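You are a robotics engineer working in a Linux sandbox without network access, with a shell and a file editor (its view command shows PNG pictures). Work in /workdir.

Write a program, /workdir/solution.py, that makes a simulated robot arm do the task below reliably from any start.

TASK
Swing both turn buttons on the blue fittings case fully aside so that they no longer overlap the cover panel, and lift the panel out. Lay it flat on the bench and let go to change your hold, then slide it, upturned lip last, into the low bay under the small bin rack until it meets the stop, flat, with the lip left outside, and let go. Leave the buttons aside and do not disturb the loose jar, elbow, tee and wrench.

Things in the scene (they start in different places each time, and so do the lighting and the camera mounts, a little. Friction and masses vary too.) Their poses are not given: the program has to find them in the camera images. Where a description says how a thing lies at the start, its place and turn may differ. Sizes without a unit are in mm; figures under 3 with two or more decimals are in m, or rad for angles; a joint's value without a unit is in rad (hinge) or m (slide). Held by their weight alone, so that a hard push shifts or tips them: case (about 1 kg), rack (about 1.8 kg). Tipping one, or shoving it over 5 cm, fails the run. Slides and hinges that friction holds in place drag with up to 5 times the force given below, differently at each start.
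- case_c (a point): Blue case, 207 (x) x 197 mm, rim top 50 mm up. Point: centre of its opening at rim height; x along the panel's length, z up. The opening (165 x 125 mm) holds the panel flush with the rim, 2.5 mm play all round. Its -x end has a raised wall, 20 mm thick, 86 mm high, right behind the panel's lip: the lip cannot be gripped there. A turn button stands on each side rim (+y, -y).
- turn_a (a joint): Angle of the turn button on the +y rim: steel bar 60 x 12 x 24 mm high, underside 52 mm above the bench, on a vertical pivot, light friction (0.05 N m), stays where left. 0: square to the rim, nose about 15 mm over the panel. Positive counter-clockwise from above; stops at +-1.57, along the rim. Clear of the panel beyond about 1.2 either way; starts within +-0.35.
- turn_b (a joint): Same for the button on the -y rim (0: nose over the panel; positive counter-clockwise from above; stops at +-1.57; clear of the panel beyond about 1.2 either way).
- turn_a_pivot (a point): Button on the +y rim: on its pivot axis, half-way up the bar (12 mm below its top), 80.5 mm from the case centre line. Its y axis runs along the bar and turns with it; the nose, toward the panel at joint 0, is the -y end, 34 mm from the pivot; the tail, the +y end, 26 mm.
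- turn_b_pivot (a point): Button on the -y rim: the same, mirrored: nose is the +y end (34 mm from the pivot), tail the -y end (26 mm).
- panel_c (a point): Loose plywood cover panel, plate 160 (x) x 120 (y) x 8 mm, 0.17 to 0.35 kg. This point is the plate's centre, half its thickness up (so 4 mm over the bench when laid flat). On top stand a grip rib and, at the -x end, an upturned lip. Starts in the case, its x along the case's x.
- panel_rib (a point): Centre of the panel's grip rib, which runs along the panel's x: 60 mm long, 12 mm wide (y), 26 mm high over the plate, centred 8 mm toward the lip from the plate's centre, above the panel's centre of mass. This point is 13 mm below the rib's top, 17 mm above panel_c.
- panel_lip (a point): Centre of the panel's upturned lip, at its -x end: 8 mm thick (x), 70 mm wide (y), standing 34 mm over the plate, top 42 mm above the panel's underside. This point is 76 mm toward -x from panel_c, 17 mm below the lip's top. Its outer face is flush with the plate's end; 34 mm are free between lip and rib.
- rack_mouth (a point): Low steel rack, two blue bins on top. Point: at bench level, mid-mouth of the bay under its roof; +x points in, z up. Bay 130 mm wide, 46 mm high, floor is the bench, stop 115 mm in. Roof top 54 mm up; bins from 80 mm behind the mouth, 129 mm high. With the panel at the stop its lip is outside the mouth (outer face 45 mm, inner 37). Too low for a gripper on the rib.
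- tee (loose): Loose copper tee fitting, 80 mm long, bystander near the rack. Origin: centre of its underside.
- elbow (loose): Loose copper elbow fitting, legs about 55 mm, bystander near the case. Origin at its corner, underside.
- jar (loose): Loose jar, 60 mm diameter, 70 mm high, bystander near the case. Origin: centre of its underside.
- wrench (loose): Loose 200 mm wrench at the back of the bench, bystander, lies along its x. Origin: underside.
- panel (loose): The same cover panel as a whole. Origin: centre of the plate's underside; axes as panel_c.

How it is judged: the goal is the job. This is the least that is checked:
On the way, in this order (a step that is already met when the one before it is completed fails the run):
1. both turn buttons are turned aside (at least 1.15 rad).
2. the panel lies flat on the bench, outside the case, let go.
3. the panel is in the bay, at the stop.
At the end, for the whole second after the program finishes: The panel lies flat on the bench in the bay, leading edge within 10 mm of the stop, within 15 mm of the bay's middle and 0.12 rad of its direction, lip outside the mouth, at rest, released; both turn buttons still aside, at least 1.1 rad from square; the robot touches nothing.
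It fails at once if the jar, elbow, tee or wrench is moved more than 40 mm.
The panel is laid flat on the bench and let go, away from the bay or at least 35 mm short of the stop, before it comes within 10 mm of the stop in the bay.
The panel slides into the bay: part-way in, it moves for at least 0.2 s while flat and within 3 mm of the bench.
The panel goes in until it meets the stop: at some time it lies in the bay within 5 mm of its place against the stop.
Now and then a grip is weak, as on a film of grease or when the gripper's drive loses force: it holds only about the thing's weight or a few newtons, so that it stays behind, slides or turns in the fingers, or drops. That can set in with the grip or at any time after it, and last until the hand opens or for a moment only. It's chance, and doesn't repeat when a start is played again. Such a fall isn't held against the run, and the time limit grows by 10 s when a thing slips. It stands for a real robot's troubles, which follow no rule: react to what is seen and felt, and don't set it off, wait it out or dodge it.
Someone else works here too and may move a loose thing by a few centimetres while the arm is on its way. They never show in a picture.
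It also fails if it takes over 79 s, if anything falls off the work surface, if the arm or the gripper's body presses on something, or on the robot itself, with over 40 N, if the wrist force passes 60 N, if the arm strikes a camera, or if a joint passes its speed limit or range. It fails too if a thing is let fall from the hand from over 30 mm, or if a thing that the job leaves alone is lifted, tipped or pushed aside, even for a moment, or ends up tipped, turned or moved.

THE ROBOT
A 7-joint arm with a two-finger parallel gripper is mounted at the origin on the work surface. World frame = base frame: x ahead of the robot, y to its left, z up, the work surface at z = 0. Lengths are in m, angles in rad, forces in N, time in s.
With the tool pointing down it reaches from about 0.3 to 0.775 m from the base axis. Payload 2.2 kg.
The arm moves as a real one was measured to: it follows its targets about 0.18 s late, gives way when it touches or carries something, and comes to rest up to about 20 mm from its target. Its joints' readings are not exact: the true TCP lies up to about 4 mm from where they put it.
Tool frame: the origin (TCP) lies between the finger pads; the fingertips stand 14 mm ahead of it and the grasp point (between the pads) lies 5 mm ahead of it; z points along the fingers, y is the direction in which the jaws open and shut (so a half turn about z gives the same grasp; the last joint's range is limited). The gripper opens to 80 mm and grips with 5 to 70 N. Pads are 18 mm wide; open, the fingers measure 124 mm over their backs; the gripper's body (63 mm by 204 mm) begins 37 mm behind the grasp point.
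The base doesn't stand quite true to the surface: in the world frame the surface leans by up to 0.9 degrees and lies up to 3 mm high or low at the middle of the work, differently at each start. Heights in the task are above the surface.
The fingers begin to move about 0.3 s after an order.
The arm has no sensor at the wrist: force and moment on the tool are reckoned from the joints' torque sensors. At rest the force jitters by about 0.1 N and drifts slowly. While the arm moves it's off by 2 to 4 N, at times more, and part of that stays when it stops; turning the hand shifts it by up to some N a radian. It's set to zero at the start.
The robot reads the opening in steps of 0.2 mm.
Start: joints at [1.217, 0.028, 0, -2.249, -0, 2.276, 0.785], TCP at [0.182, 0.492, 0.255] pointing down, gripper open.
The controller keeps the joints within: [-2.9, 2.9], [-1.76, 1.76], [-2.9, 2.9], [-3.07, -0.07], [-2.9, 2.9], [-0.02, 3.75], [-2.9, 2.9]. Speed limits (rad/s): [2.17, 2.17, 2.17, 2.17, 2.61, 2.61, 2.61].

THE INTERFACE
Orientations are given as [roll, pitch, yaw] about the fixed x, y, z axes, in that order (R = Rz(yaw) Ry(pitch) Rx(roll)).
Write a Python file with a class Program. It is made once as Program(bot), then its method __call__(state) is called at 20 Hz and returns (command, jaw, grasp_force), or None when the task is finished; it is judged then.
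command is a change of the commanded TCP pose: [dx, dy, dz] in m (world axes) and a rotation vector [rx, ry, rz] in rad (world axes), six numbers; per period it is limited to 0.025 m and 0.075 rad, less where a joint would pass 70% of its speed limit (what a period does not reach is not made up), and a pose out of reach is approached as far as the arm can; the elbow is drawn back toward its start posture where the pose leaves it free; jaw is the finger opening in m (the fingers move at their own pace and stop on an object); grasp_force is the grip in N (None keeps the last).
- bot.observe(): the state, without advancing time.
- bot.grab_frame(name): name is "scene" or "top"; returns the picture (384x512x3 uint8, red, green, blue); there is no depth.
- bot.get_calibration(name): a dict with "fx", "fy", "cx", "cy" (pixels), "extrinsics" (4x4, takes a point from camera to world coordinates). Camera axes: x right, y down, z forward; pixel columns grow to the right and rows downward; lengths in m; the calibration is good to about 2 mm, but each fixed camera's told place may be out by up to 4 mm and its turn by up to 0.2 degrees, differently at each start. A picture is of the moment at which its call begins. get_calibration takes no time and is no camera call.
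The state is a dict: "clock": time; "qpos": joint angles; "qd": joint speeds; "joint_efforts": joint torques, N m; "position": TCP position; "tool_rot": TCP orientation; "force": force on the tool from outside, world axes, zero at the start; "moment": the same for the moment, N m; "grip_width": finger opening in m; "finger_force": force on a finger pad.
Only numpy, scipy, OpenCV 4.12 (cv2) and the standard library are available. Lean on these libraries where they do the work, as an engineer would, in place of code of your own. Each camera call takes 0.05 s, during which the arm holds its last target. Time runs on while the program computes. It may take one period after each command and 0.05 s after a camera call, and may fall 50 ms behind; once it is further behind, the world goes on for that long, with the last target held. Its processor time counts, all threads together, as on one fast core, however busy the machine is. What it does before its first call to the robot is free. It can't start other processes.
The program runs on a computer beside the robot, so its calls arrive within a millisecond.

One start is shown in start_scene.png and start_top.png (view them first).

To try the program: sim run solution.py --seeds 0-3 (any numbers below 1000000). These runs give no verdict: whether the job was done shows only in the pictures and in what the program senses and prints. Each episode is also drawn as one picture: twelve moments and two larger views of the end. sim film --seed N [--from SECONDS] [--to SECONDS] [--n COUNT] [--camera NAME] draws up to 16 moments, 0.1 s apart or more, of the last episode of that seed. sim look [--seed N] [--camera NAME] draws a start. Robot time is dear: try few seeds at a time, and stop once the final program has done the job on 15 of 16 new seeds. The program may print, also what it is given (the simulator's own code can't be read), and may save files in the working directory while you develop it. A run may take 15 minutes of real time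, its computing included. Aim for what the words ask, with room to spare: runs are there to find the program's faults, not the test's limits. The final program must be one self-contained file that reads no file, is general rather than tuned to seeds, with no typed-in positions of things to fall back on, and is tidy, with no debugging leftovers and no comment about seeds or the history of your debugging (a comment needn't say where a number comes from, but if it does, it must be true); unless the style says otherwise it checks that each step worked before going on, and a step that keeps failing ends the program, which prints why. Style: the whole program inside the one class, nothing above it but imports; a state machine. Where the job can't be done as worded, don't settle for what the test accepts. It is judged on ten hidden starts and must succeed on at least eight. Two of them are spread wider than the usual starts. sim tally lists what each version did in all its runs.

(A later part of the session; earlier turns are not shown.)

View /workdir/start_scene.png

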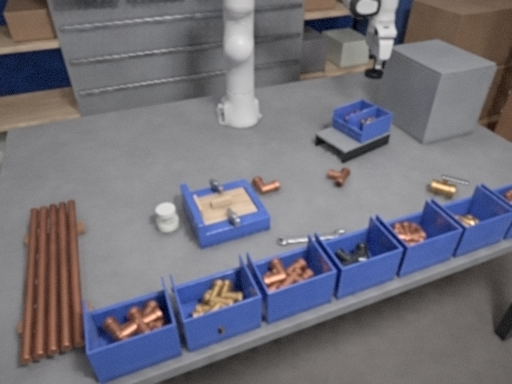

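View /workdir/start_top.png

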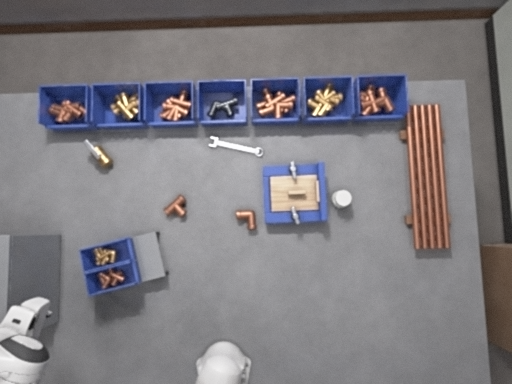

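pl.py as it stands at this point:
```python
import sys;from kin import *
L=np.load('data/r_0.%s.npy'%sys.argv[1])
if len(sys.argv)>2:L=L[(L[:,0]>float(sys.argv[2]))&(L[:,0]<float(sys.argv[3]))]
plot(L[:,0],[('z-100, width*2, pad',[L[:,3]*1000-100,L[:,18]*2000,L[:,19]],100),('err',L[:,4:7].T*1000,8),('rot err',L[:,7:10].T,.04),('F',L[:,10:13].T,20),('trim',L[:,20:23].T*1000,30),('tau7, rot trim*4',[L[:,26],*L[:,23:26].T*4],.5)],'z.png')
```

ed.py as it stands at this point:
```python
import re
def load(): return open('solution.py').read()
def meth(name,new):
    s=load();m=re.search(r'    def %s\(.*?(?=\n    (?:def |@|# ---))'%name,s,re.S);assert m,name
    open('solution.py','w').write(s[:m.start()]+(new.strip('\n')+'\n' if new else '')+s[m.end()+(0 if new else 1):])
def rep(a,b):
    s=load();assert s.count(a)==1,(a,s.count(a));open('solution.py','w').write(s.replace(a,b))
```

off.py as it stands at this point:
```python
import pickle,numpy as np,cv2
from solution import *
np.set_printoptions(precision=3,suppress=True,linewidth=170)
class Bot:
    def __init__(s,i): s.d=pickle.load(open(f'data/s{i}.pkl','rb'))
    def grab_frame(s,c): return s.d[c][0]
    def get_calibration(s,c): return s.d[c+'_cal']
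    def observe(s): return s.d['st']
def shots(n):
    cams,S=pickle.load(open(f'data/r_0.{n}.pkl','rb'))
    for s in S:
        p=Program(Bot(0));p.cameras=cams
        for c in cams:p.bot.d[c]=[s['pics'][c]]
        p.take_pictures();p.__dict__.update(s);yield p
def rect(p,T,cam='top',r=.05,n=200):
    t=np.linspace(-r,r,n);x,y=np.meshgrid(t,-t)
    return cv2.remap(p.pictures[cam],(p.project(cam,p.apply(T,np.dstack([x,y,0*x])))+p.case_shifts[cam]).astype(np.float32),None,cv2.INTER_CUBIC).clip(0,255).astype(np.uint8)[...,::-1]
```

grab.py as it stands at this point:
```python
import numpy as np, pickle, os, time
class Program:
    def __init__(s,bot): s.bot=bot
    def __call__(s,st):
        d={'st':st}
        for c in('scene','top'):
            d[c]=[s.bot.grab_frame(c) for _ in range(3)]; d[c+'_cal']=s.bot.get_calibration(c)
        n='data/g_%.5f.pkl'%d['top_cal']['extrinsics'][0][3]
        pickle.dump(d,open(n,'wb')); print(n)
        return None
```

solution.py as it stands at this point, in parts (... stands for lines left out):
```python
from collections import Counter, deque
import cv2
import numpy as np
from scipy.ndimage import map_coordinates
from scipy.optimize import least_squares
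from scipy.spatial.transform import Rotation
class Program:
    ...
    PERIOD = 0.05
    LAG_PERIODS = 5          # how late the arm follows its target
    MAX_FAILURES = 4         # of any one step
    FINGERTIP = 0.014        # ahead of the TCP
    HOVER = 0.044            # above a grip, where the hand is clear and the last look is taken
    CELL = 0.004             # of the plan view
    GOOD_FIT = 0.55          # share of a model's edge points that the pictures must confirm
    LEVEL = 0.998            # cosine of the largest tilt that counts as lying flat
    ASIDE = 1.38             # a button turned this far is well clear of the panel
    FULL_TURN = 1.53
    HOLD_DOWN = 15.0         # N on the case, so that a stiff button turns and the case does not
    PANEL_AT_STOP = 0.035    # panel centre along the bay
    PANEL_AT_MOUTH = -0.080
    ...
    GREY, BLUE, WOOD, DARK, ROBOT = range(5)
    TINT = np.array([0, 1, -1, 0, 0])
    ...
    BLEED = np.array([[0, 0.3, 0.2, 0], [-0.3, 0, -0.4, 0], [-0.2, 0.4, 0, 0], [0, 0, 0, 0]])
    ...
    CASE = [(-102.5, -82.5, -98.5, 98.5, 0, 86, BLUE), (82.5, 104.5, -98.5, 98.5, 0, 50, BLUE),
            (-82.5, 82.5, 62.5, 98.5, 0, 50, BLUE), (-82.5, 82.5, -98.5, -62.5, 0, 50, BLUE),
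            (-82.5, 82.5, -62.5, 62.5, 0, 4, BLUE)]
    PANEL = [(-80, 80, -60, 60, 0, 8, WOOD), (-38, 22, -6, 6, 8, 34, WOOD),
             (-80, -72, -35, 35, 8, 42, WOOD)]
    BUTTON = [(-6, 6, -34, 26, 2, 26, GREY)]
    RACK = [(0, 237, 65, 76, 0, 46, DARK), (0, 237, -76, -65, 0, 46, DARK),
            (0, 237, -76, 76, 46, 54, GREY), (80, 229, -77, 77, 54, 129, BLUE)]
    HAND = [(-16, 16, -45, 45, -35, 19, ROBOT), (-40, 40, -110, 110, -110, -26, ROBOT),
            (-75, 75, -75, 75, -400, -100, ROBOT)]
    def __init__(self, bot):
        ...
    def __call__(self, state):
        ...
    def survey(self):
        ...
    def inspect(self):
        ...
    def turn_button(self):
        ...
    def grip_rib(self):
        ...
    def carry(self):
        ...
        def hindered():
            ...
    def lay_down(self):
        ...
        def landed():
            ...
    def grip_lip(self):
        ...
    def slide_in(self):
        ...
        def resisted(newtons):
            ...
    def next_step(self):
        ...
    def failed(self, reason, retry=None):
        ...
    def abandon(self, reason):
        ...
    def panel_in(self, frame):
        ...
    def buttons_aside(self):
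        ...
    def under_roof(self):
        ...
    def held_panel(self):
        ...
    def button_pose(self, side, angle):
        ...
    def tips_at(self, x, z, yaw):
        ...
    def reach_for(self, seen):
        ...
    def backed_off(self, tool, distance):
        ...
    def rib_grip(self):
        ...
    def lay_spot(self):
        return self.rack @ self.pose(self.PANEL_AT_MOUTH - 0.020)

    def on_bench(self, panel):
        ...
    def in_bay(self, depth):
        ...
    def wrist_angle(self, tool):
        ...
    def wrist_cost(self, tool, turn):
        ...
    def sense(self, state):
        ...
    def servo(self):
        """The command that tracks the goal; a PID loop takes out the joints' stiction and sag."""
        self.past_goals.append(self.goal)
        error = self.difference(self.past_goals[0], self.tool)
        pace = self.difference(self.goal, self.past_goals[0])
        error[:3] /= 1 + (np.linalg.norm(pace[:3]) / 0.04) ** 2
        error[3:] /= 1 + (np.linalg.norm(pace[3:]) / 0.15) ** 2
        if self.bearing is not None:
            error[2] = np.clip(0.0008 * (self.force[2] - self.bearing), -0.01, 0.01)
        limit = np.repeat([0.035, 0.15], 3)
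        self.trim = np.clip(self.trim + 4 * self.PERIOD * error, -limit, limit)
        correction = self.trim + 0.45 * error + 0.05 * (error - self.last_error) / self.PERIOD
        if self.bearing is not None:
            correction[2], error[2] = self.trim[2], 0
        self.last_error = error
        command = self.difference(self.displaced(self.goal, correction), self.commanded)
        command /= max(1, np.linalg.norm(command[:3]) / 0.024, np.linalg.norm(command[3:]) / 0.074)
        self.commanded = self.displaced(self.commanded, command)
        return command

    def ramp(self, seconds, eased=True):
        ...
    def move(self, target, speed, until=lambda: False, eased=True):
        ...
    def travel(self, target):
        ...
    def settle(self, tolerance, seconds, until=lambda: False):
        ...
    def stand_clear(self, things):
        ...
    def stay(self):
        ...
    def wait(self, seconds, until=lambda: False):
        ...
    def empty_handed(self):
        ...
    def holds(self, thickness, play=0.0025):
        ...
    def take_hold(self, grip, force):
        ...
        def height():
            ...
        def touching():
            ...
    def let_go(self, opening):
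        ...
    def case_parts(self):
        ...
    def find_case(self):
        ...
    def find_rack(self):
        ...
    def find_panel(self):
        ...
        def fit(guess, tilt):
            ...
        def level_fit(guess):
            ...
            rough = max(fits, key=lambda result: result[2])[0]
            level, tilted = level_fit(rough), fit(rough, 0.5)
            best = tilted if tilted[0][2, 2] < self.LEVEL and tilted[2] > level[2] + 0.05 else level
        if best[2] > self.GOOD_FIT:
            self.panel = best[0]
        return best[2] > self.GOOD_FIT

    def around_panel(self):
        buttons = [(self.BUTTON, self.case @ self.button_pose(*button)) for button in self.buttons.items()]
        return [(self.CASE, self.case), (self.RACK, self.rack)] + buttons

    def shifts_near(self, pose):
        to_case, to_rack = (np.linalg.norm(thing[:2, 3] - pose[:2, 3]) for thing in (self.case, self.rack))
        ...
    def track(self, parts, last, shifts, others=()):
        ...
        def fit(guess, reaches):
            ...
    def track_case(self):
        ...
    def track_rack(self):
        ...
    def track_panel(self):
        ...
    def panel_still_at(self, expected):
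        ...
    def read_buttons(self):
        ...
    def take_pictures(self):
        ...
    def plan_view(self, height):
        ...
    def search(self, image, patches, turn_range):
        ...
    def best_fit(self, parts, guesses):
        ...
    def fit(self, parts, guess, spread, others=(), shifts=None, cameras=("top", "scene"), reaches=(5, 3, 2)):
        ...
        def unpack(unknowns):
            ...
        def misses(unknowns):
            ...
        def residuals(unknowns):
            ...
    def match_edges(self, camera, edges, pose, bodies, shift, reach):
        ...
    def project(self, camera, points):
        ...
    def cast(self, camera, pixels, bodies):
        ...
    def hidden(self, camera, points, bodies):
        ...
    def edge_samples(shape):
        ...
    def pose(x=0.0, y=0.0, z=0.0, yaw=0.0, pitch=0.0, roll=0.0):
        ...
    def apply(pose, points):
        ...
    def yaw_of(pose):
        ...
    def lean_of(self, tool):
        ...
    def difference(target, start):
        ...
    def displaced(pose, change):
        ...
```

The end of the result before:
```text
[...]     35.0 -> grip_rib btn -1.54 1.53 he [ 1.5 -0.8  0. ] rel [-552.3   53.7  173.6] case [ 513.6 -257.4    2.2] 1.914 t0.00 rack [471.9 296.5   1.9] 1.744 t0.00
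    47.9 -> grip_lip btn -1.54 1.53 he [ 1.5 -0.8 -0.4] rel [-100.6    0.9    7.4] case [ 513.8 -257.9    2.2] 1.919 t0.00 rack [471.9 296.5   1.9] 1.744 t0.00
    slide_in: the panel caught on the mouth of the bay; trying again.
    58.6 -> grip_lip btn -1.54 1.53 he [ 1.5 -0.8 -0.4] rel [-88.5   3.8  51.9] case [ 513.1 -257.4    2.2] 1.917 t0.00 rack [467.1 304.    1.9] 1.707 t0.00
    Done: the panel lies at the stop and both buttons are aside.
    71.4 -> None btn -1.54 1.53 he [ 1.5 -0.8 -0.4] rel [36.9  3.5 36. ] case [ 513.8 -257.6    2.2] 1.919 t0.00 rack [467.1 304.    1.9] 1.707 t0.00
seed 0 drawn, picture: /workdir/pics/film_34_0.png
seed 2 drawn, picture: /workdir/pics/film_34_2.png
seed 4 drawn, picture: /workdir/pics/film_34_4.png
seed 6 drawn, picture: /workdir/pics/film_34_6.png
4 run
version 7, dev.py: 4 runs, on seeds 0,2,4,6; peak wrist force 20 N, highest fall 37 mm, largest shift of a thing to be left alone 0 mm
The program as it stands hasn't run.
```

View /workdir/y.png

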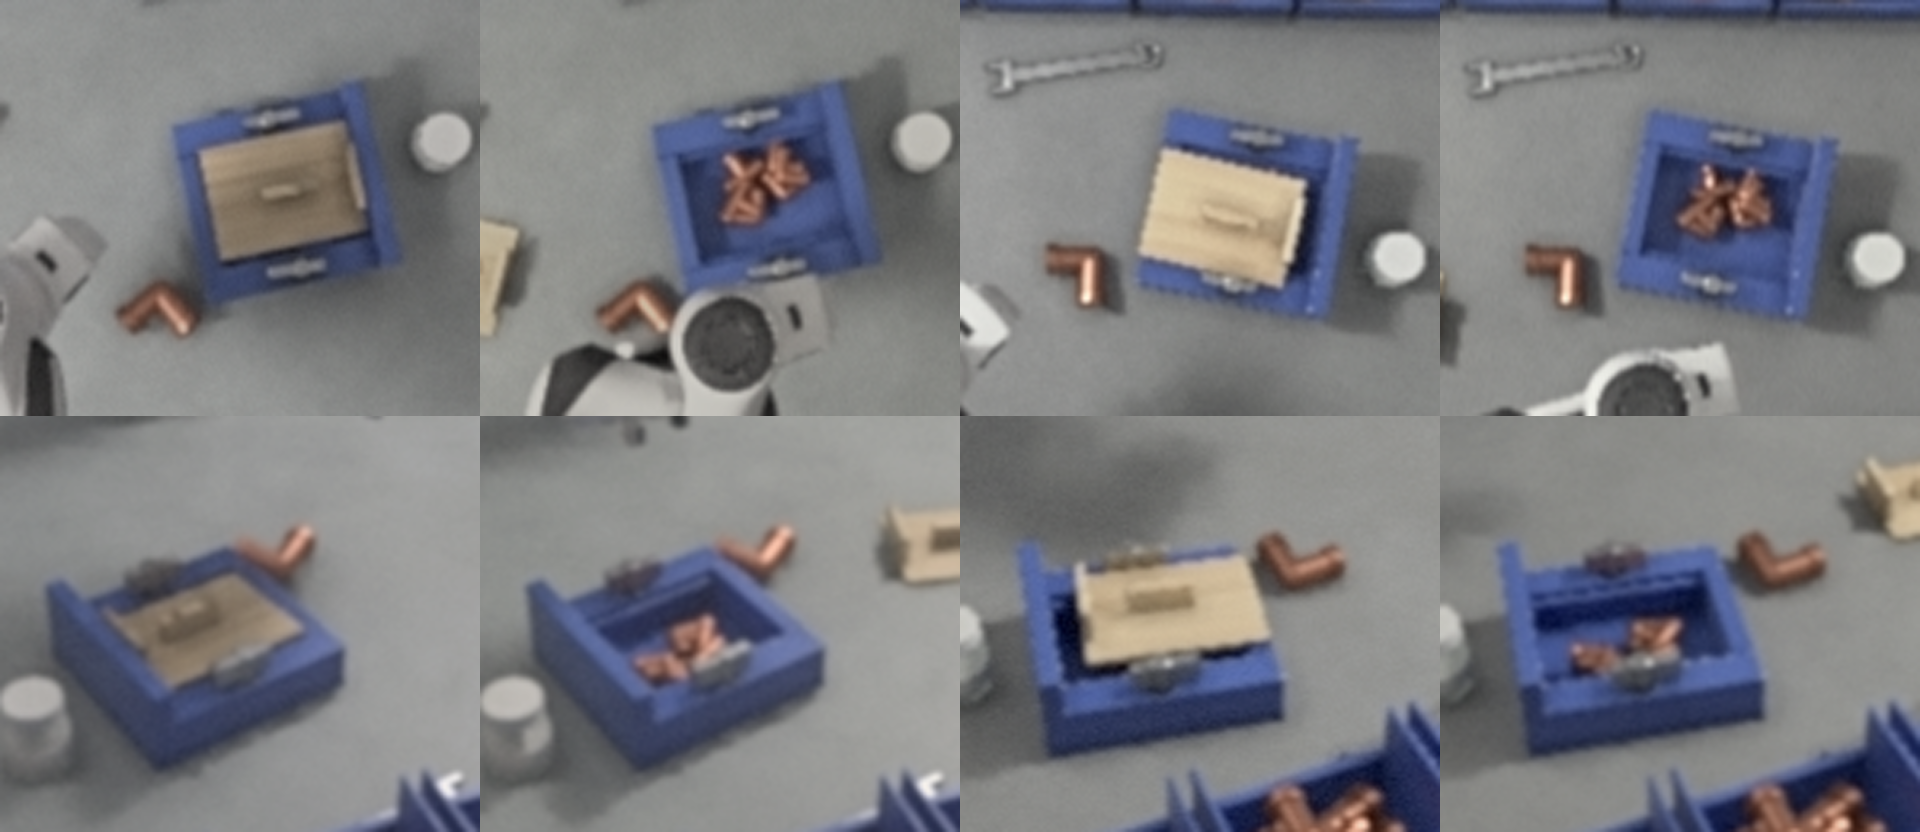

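```bash
cd /workdir; python3 pl.py 47467 18 72; sed -n 1,330p solution.py
```

View /workdir/z.png

```text
from collections import Counter, deque

import cv2
import numpy as np
from scipy.ndimage import map_coordinates
from scipy.optimize import least_squares
from scipy.spatial.transform import Rotation


class Program:
    """Frees the cover panel of the fittings case and stows it in the bay under the bin rack.

    A state machine. Each state is a generator method that yields once per control period and
    returns the next state. When all goes well the order is

        survey, turn_button (twice), grip_rib, carry, lay_down, inspect, grip_lip, slide_in, inspect

    A step that fails lets go and falls back to inspect, which looks at how things lie and
    picks the step to go on with. Poses are 4x4 matrices; a thing's origin is on its underside.
    """

    PERIOD = 0.05
    LAG_PERIODS = 5          # how late the arm follows its target
    MAX_FAILURES = 4         # of any one step
    FINGERTIP = 0.014        # ahead of the TCP
    HOVER = 0.044            # above a grip, where the hand is clear and the last look is taken
    CELL = 0.004             # of the plan view
    GOOD_FIT = 0.55          # share of a model's edge points that the pictures must confirm

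    LEVEL = 0.998            # cosine of the largest tilt that counts as lying flat
    ASIDE = 1.38             # a button turned this far is well clear of the panel
    FULL_TURN = 1.53
    HOLD_DOWN = 15.0         # N on the case, so that a stiff button turns and the case does not
    PANEL_AT_STOP = 0.035    # panel centre along the bay
    PANEL_AT_MOUTH = -0.080

    # Surface kinds, and the sign of each on the yellow-to-blue colour axis.
    GREY, BLUE, WOOD, DARK, ROBOT = range(5)
    TINT = np.array([0, 1, -1, 0, 0])
    # Pixels by which one kind (row) seems to spread over another (column) in the pictures.
    BLEED = np.array([[0, 0.3, 0.2, 0], [-0.3, 0, -0.4, 0], [-0.2, 0.4, 0, 0], [0, 0, 0, 0]])

    # Shapes as boxes in mm: x from, x to, y from, y to, z from, z to, surface kind.
    CASE = [(-102.5, -82.5, -98.5, 98.5, 0, 86, BLUE), (82.5, 104.5, -98.5, 98.5, 0, 50, BLUE),
            (-82.5, 82.5, 62.5, 98.5, 0, 50, BLUE), (-82.5, 82.5, -98.5, -62.5, 0, 50, BLUE),
            (-82.5, 82.5, -62.5, 62.5, 0, 4, BLUE)]
    PANEL = [(-80, 80, -60, 60, 0, 8, WOOD), (-38, 22, -6, 6, 8, 34, WOOD),
             (-80, -72, -35, 35, 8, 42, WOOD)]
    BUTTON = [(-6, 6, -34, 26, 2, 26, GREY)]
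    RACK = [(0, 237, 65, 76, 0, 46, DARK), (0, 237, -76, -65, 0, 46, DARK),
            (0, 237, -76, 76, 46, 54, GREY), (80, 229, -77, 77, 54, 129, BLUE)]
    HAND = [(-16, 16, -45, 45, -35, 19, ROBOT), (-40, 40, -110, 110, -110, -26, ROBOT),
            (-75, 75, -75, 75, -400, -100, ROBOT)]

    def __init__(self, bot):
        cv2.setNumThreads(1)
        self.grid = np.stack(np.meshgrid(np.arange(0.05, 1.02, self.CELL),
                                         np.arange(-0.8, 0.8, self.CELL), indexing="ij"), -1)
        self.in_reach = np.linalg.norm(self.grid, axis=2) < 0.86
        self.bot = bot
        self.cameras = {}
        for name in ("top", "scene"):
            told = bot.get_calibration(name)
            self.cameras[name] = (np.array([told["fx"], told["fy"]]), np.array([told["cx"], told["cy"]]),
                                  np.array(told["extrinsics"]))
        self.pictures, self.tint, self.light = {}, {}, {}

        self.case = self.rack = self.panel = None
        self.case_shifts = self.rack_shifts = None
        self.buttons = {1: 0.0, -1: 0.0}        # angle of the button on the +y and on the -y rim
        self.hand_eye = np.zeros(3)             # from where a thing is seen to where the arm finds it
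        self.hold = None                        # pose of the tool in the gripped panel's frame
        self.laid_down = False

        self.sense(bot.observe())
        self.goal = self.tool.copy()
        self.commanded = self.tool.copy()
        self.past_goals = deque([self.goal], self.LAG_PERIODS + 1)
        self.trim, self.last_error = np.zeros(6), np.zeros(6)
        self.bearing = None                     # upward force reading to keep, in place of the goal's height
        self.jaw, self.grip_force = 0.08, 20.0
        self.free_force = self.force            # force reading just before the fingers last closed

        self.failures = Counter()
        self.slides = 0
        self.current = self.survey
        self.running = self.current()

    def __call__(self, state):
        self.sense(state)
        while self.current:
            try:
                next(self.running)
                return self.servo(), self.jaw, self.grip_force
            except StopIteration as ended:
                self.current = ended.value
                self.running = self.current() if self.current else None
        return None

    # ------------------------------------------------------------------ states

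    def survey(self):
        """Find the case and the rack from the start posture."""
        yield
        self.take_pictures()
        if not (self.find_case() and self.find_rack()):
            return self.failed("the case and the rack are not both to be seen", self.survey)
        self.panel = self.case @ self.pose(z=0.042)
        self.read_buttons()
        return self.next_step()

    def inspect(self):
        """Move the hand out of the cameras' way, see how things lie and decide what is next."""
        yield from self.stand_clear([self.panel, self.rack if self.laid_down else self.case])
        self.take_pictures()
        if not (self.track_rack() or self.find_rack()) and self.laid_down:
            return self.failed("the rack is not to be seen")
        if not (self.track_case() or self.buttons_aside() or self.find_case()):
            return self.failed("the case is not to be seen")
        if not self.find_panel():
            return self.failed("the panel is not to be seen")
        self.read_buttons()
        return self.next_step()

    def turn_button(self):
        """Grip a button over its pivot and twist it until it lies along the rim."""
        side = min(self.buttons, key=lambda s: (abs(self.buttons[s]) > self.ASIDE, -s))
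        angle = self.buttons[side]
        ways = (1, -1) if abs(angle) < 0.6 else (np.sign(angle),)
        across = self.button_pose(side, angle) @ self.tips_at(0, 0.007, np.pi / 2)
        grip, turn = min(((across @ self.pose(yaw=flip), way * self.FULL_TURN - angle)
                          for flip in (0, np.pi) for way in ways),
                         key=lambda plan: self.wrist_cost(self.case @ plan[0], plan[1]))
        self.jaw = 0.040
        yield from self.travel(self.backed_off(self.reach_for(self.case @ grip), self.HOVER))
        self.take_pictures()
        if not self.track_case():
            return self.failed("the case is not where it was")
        if not (yield from self.take_hold(self.reach_for(self.case @ grip), 60)) or not self.holds(0.012):
            return (yield from self.abandon("the fingers did not close on the button"))

        self.bearing = self.free_force[2] + self.HOLD_DOWN
        yield from self.wait(1.0, lambda: self.force[2] > self.bearing - 5)
        yield from self.move(self.goal @ self.pose(yaw=-turn), 0.12, lambda: not self.holds(0.012))
        self.bearing -= self.HOLD_DOWN - 3
        yield from self.wait(0.4)
        self.take_pictures()
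        sure = self.track_case() and self.holds(0.012)
        twist = self.difference(self.tool, self.case @ grip)
        if not sure:
            self.buttons[side] = np.clip(angle + twist[5], -1.2, 1.2)
            return (yield from self.abandon("the button did not turn with the hand"))
        self.buttons[side] = angle + twist[5]
        self.hand_eye[:2] = np.clip(twist[:2], -0.007, 0.007)
        if abs(self.buttons[side]) < self.ASIDE:
            return (yield from self.abandon("the button stopped short"))
        yield from self.let_go(0.030)
        return self.next_step()

    def grip_rib(self):
        """Grip the panel by its rib, over its centre of mass."""
        turn = self.yaw_of(np.linalg.inv(self.panel) @ self.rack)
        tips, play = (0.013, 0.0025) if self.panel[2, 2] > self.LEVEL else (0.018, 0.008)
        self.hold = min((self.tips_at(-0.008, tips, yaw) for yaw in (0, np.pi)),
                        key=lambda hold: self.wrist_cost(self.panel @ hold, turn))
        self.jaw = 0.040
        self.laid_down = False
        yield from self.travel(self.backed_off(self.rib_grip(), self.HOVER))
        self.take_pictures()
        if not (self.track_panel() and self.track_rack()):
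            return self.failed("the panel or the rack is not where it was")
        if not (yield from self.take_hold(self.rib_grip(), 60)) or not self.holds(0.012, play):
            return (yield from self.abandon("the fingers did not close on the rib"))
        return self.carry

    def carry(self):
        """Lift the panel clear of the case and bring it in front of the bay."""
        def hindered():
            return self.empty_handed() or self.free_force[2] - self.force[2] > 12

        start, height = self.goal, self.case[2, 3] + 0.100 + 0.08 * abs(self.panel[2, 0])
        stopped = False
        for rise, speed in ((0.012, 0.02), (max(height - self.panel[2, 3], 0.04), 0.06)):
            stopped = stopped or (yield from self.move(self.pose(z=rise) @ start, speed, hindered))
        if stopped and not self.empty_handed():
            yield from self.move(start, 0.03, lambda: self.force[2] > self.free_force[2] + 4)
            return (yield from self.abandon("the panel is caught"))
        over = self.lay_spot()
        over[2, 3] = height
        if stopped or (yield from self.move(self.reach_for(over @ self.hold), 0.22, self.empty_handed)):
            self.panel = self.held_panel()
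            yield from self.wait(0.3)
            return (yield from self.abandon("the panel slipped out of the fingers"))
        return self.lay_down

    def lay_down(self):
        """Lower the panel until the bench is felt to carry it, and let go."""
        hanging = deque(maxlen=20)

        def landed():
            hanging.append(self.force[2])
            needed = 4.5 if self.tool[2, 3] - down[2, 3] < 0.008 else 10
            return self.empty_handed() or self.force[2] - np.median(hanging) > needed

        self.panel = self.lay_spot()
        down = self.reach_for(self.panel @ self.hold)
        touched = ((yield from self.move(self.backed_off(down, 0.018), 0.08, landed))
                   or (yield from self.move(self.backed_off(down, -0.020), 0.018, landed, eased=False)))
        if not (touched and self.holds(0.012)):
            return (yield from self.abandon("the panel was not felt to meet the bench"))
        self.stay()
        self.hand_eye[2] = np.clip(self.hand_eye[2] + self.tool[2, 3] - down[2, 3], -0.003, 0.003)
        self.laid_down = True
        yield from self.let_go(0.040)
        return self.inspect

    def grip_lip(self):
        """Grip the lip across its thickness, one finger between lip and rib."""
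        grip = min((self.tips_at(-0.076, 0.020, yaw) for yaw in (np.pi / 2, -np.pi / 2)),
                   key=lambda grip: self.wrist_cost(self.panel @ grip, 0))
        seen = self.panel
        self.jaw = 0.026
        yield from self.travel(self.backed_off(self.reach_for(seen @ grip), self.HOVER))
        if not self.panel_still_at(seen):
            return self.failed("the panel is not where it was")
        if not (yield from self.take_hold(self.reach_for(seen @ grip), 40)) or not self.holds(0.008):
            return (yield from self.abandon("the fingers did not close on the lip"))
        if not self.panel_still_at(seen):
            return (yield from self.abandon("the panel has shifted"))
        # The pads square the panel and shift it lengthwise; sideways it stays where both cameras saw it.
        lengthwise = (np.linalg.inv(self.panel) @ self.tool)[0, 3]
        self.hold = grip.copy()
        self.hold[:3, 3] = lengthwise, *(np.linalg.inv(seen) @ self.tool)[1:3, 3]
        self.panel = self.on_bench(self.held_panel())
        return self.slide_in

    def slide_in(self):
        """Line the panel up with the bay, then slide it along the bench to the stop."""
        pushes = deque(maxlen=24)

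        def resisted(newtons):
            pushes.append(-self.force @ self.rack[:3, 0])
            return min(list(pushes)[-2:]) - np.median(pushes) > newtons

        self.bearing = self.free_force[2] + 1.5
        depth = self.panel_in(self.rack)[0]
        if depth < self.PANEL_AT_MOUTH + 0.005:
            outside = self.in_bay(self.PANEL_AT_MOUTH - 0.014)
            yield from self.move(outside, 0.03)
            yield from self.settle(0.0012, 0.8)
            if not self.panel_still_at(self.on_bench(self.held_panel())):
                return (yield from self.abandon("the panel did not follow the hand"))
            jammed = yield from self.move(self.in_bay(self.PANEL_AT_MOUTH + 0.010), 0.02,
                                          lambda: resisted(7), eased=False)
            yield from self.wait(0 if jammed else 0.25)
            self.panel, rack = self.on_bench(self.held_panel()), self.rack
            self.take_pictures()
            if jammed or not self.track_rack() or np.linalg.norm(rack[:2, 3] - self.rack[:2, 3]) > 0.005:
                yield from self.move(outside, 0.04)
                self.panel = self.on_bench(self.held_panel())
                return (yield from self.abandon("the panel caught on the mouth of the bay"))
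        if not (yield from self.move(self.in_bay(max(depth, self.PANEL_AT_STOP - 0.010)), 0.05,
                                     lambda: resisted(7), eased=False)):
            if not (yield from self.move(self.in_bay(self.PANEL_AT_STOP + 0.002), 0.012,
                                         lambda: resisted(3.5), eased=False)):
                yield from self.wait(0.3, lambda: resisted(3.5))
        self.stay()
        self.panel = self.on_bench(self.held_panel())
        self.slides += 1
        yield from self.let_go(0.024)
        return self.inspect

    # ------------------------------------------------------------- transitions

    def next_step(self):
        """The state that takes the job on from how things lie now; None when it is done."""
        if not self.buttons_aside():
            return self.turn_button
        depth, aside, skew = self.panel_in(self.rack)
        near_mouth = depth > self.PANEL_AT_MOUTH - 0.09 and abs(aside) < 0.06 and abs(skew) < 0.5
        if not (self.laid_down and near_mouth and self.panel[2, 2] > self.LEVEL or self.under_roof()):
            return self.grip_rib
        if abs(depth - self.PANEL_AT_STOP) < 0.0035 and abs(aside) < 0.010 and abs(skew) < 0.09:
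            print("Done: the panel lies at the stop and both buttons are aside.")
            return None
        if self.slides >= self.MAX_FAILURES:
            print("Giving up: the panel will not go in as far as the stop.")
            return None
        return self.grip_lip

    def failed(self, reason, retry=None):
        """Count a failure of the current step: the state to retry from, or None after too many."""
        step = self.current.__name__
        self.failures[step] += 1
        if self.failures[step] >= self.MAX_FAILURES:
            print(f"Giving up: {step} keeps failing, {reason}.")
            return None
        print(f"{step}: {reason}; trying again.")
        return retry or self.inspect

    def abandon(self, reason):
        """Let go, back away and count the failure."""
        self.stay()
        yield from self.let_go(max(self.width + 0.008, 0.026))
        return self.failed(reason)

    # ---------------------------------------------------------------- planning

    def panel_in(self, frame):
        """The panel's x, y and yaw in another thing's frame."""
        relative = np.linalg.inv(frame) @ self.panel
        return relative[0, 3], relative[1, 3], self.yaw_of(relative)

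    def buttons_aside(self):
        return min(map(abs, self.buttons.values())) >= self.ASIDE

    def under_roof(self):
        """Whether the panel is so far into the bay that its rib is out of reach."""
        depth, aside, _ = self.panel_in(self.rack)
        return depth > -0.04 and abs(aside) < 0.03 and self.panel[2, 3] - self.rack[2, 3] < 0.02

    def held_panel(self):
        return self.tool @ np.linalg.inv(self.hold)

    def button_pose(self, side, angle):
        """A button in the case's frame, origin at rim height."""
        return self.pose(0, side * 0.0805, 0.050, angle + (np.pi if side < 0 else 0))

    def tips_at(self, x, z, yaw):
        """Pose of the downward tool in a thing's frame, given by where its fingertips are."""
```

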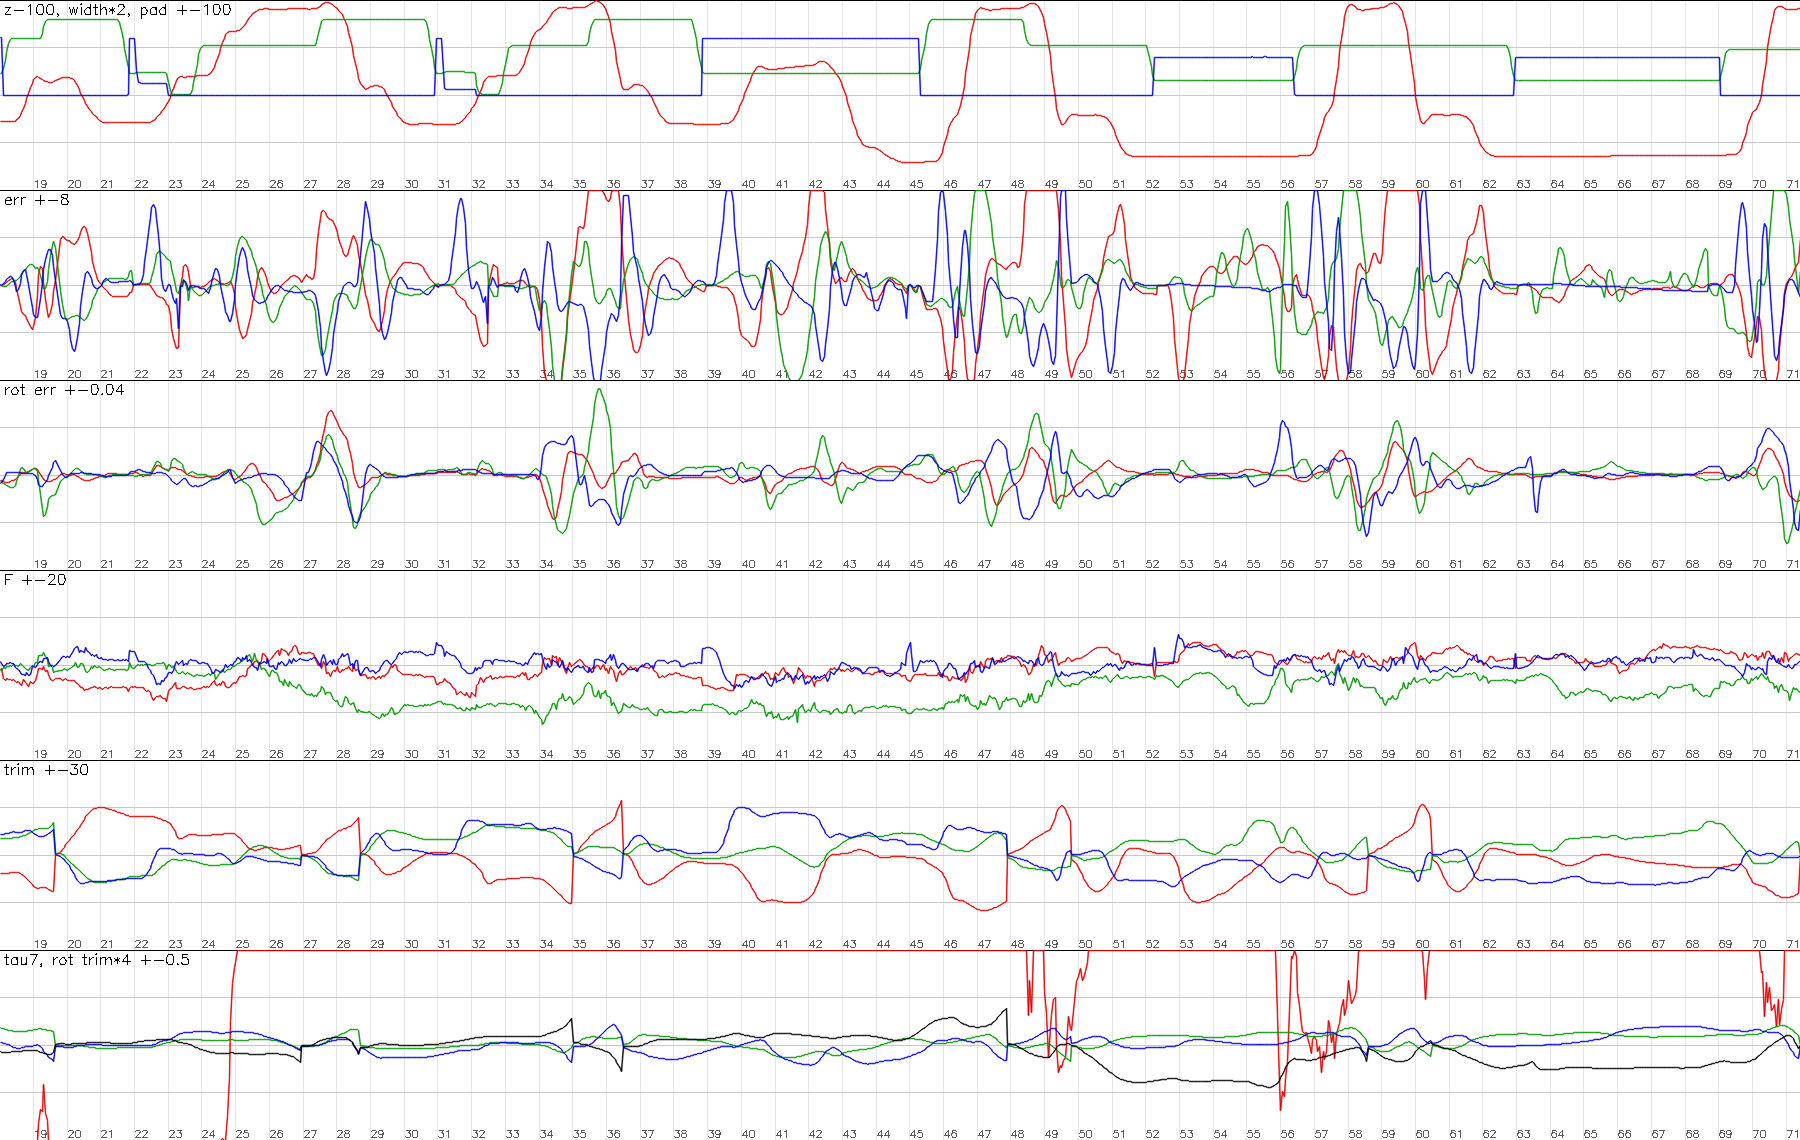

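```bash
cd /workdir; cat > e5.py <<'E'
from ed import *
rep('''            return self.empty_handed() or self.free_force[2] - self.force[2] > 12
''','''            return self.empty_handed() or grip_weak() or self.free_force[2] - self.force[2] > 12
''')
rep('''        def hindered():
''','''        def grip_weak():
            return self.pad_force < 0.4 * self.grip_force

        def hindered():
''')
rep('''            yield from self.move(start, 0.03, lambda: self.force[2] > self.free_force[2] + 4)
            return (yield from self.abandon("the panel is caught"))
''','''            reason = "the grip on the rib went weak" if grip_weak() else "the panel is caught"
            yield from self.move(start, 0.05, lambda: self.force[2] > self.free_force[2] + 5)
            return (yield from self.abandon(reason))
''')
rep('MAX_FAILURES = 4','MAX_FAILURES = 5')
rep('np.repeat([0.035, 0.15], 3)','np.repeat([0.042, 0.15], 3)')
rep('abs(depth - self.PANEL_AT_STOP) < 0.0035','-0.003 < depth - self.PANEL_AT_STOP < 0.007')
rep('''        if not (self.laid_down and near_mouth and self.panel[2, 2] > self.LEVEL or self.under_roof()):
''','''        ready_to_slide = self.laid_down and near_mouth and self.panel[2, 2] > self.LEVEL
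        if not (ready_to_slide or self.under_roof()):
''')
rep('''        self.laid_down = False

        self.sense''','''        self.gap = None                         # between the laid panel and the mouth of the bay
        self.laid_down = False

        self.sense''')
rep('''        self.panel = self.case @ self.pose(z=0.042)
        self.read_buttons()''','''        spare = self.free_lane() - 0.160
        if spare < 0.010:
            return self.failed("there is no room for the panel in front of the bay", self.survey)
        self.gap = np.clip(spare - 0.030, 0.010, 0.020)
        self.panel = self.case @ self.pose(z=0.042)
        self.read_buttons()''')
rep('self.PANEL_AT_MOUTH - 0.020)','self.PANEL_AT_MOUTH - self.gap)')
rep('self.PANEL_AT_MOUTH - 0.014)','self.PANEL_AT_MOUTH - 0.7 * self.gap)')
rep('''    def around_panel(''','''    def free_lane(self):
        """Length of bench in front of the bay that is free of the case and the copper fittings."""
        blue, _, copper = self.plan_view(0.025)
        taken = cv2.morphologyEx(blue + copper, cv2.MORPH_OPEN, np.ones((3, 3))) > 0
        along, across = ((self.grid[taken] - self.rack[:2, 3]) @ self.rack[:2, :2]).T
        return np.min(-along[(along < 0) & (abs(across) < 0.064)], initial=1.0)

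    def around_panel(''')
s=load().replace('self.bearing','self.load')
s=s.replace('''self.load = None                     # upward''','''self.load = None                        # upward''')
open('solution.py','w').write(s)
E
python3 e5.py; python3 - <<'E'
from off import *
for i in range(16):
    p=Program(Bot(i));p.take_pictures();assert p.find_case() and p.find_rack();print(round(p.free_lane(),3),round(p.yaw_of(p.case),2),round(p.yaw_of(p.rack),2),end='; ')
E
echo; awk 'length>112' solution.py; sim run solution.py --seeds 100-107
```

```text
0.291 1.77 1.32; 0.287 2.26 1.58; 0.309 1.36 1.4; 0.213 1.52 1.59; 0.277 1.36 1.55; 0.313 1.19 1.44; 0.436 1.88 1.74; 0.967 1.6 1.75; 0.411 1.44 1.44; 0.442 1.39 1.35; 0.49 1.12 1.66; 0.291 1.28 1.57; 0.456 1.38 1.58; 0.481 1.61 1.73; 0.269 1.86 1.36; 0.35 1.46 1.43; 
seed 100: ran (44.38 s, 0.42 s of it while the program computed)
  peaks (forces smoothed over 0.04 s; joint_speed as a share of its limit): {'wrist_N': 20.04, 'joint_speed': 0.44}
  printed:
    Done: the panel lies at the stop and both buttons are aside.
seed 101: ran (44.04 s, 0.44 s of it while the program computed)
  peaks (forces smoothed over 0.04 s; joint_speed as a share of its limit): {'wrist_N': 19.76, 'joint_speed': 0.47}
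  printed:
    Done: the panel lies at the stop and both buttons are aside.
seed 102: ran (44.28 s, 0.43 s of it while the program computed)
  peaks (forces smoothed over 0.04 s; joint_speed as a share of its limit): {'wrist_N': 19.85, 'joint_speed': 0.47}
  printed:
    Done: the panel lies at the stop and both buttons are aside.
seed 103: ran (4.06 s, 2.01 s of it while the program computed)
  peaks (forces smoothed over 0.04 s; joint_speed as a share of its limit): {'wrist_N': 0.03, 'joint_speed': 0.0}
  printed:
    survey: there is no room for the panel in front of the bay; trying again.
    survey: there is no room for the panel in front of the bay; trying again.
    survey: there is no room for the panel in front of the bay; trying again.
    survey: there is no room for the panel in front of the bay; trying again.
    Giving up: survey keeps failing, there is no room for the panel in front of the bay.
seed 104: ran (44.49 s, 0.44 s of it while the program computed)
  peaks (forces smoothed over 0.04 s; joint_speed as a share of its limit): {'wrist_N': 16.46, 'joint_speed': 0.47}
  printed:
    Done: the panel lies at the stop and both buttons are aside.
seed 105: ran (4.16 s, 2.11 s of it while the program computed)
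  peaks (forces smoothed over 0.04 s; joint_speed as a share of its limit): {'wrist_N': 0.03, 'joint_speed': 0.0}
  printed:
    survey: there is no room for the panel in front of the bay; trying again.
    survey: there is no room for the panel in front of the bay; trying again.
    survey: there is no room for the panel in front of the bay; trying again.
    survey: there is no room for the panel in front of the bay; trying again.
    Giving up: survey keeps failing, there is no room for the panel in front of the bay.
seed 106: ran (44.46 s, 0.41 s of it while the program computed)
  peaks (forces smoothed over 0.04 s; joint_speed as a share of its limit): {'wrist_N': 17.02, 'joint_speed': 0.47}
  printed:
    Done: the panel lies at the stop and both buttons are aside.
seed 107: ran (46.15 s, 0.45 s of it while the program computed)
  peaks (forces smoothed over 0.04 s; joint_speed as a share of its limit): {'wrist_N': 18.59, 'joint_speed': 0.48}
  printed:
    Done: the panel lies at the stop and both buttons are aside.
seed 100 drawn, picture: /workdir/pics/film_42_100.png
seed 101 drawn, picture: /workdir/pics/film_42_101.png
seed 102 drawn, picture: /workdir/pics/film_42_102.png
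seed 103 drawn, picture: /workdir/pics/film_42_103.png
seed 104 drawn, picture: /workdir/pics/film_42_104.png
seed 105 drawn, picture: /workdir/pics/film_42_105.png
seed 106 drawn, picture: /workdir/pics/film_42_106.png
seed 107 drawn, picture: /workdir/pics/film_42_107.png
8 run
```

```bash
cd /workdir; sim run grab.py --seeds 103,105 | grep -o 'data/g.*' | { read a; read b; mv $a data/s103.pkl; mv $b data/s105.pkl; }
cat > t9.py <<'E'
from off import *
import sys
o=[]
for i in sys.argv[1:]:
    p=Program(Bot(i));p.take_pictures();assert p.find_case() and p.find_rack();print(p.free_lane(),p.rack[:2,3],p.yaw_of(p.rack))
    x,y=np.meshgrid(np.arange(-.45,.25,.001),np.arange(.3,-.3,-.001))
    im=cv2.remap(p.pictures['top'],p.project('top',p.apply(p.rack,np.dstack([x,y,0*x+.01]))).astype(np.float32),None,cv2.INTER_CUBIC).clip(0,255).astype(np.uint8)
    cv2.rectangle(im,(270,240),(430,360),(0,255,0));o.append(im)
cv2.imwrite('z.png',np.hstack(o)[...,::-1])
E
python3 t9.py 103 105
```

View /workdir/z.png

```text
0.10554509509831646 [0.521 0.161] 1.39383040430774
0.1649710430191142 [0.499 0.133] 1.4671079580247066
```

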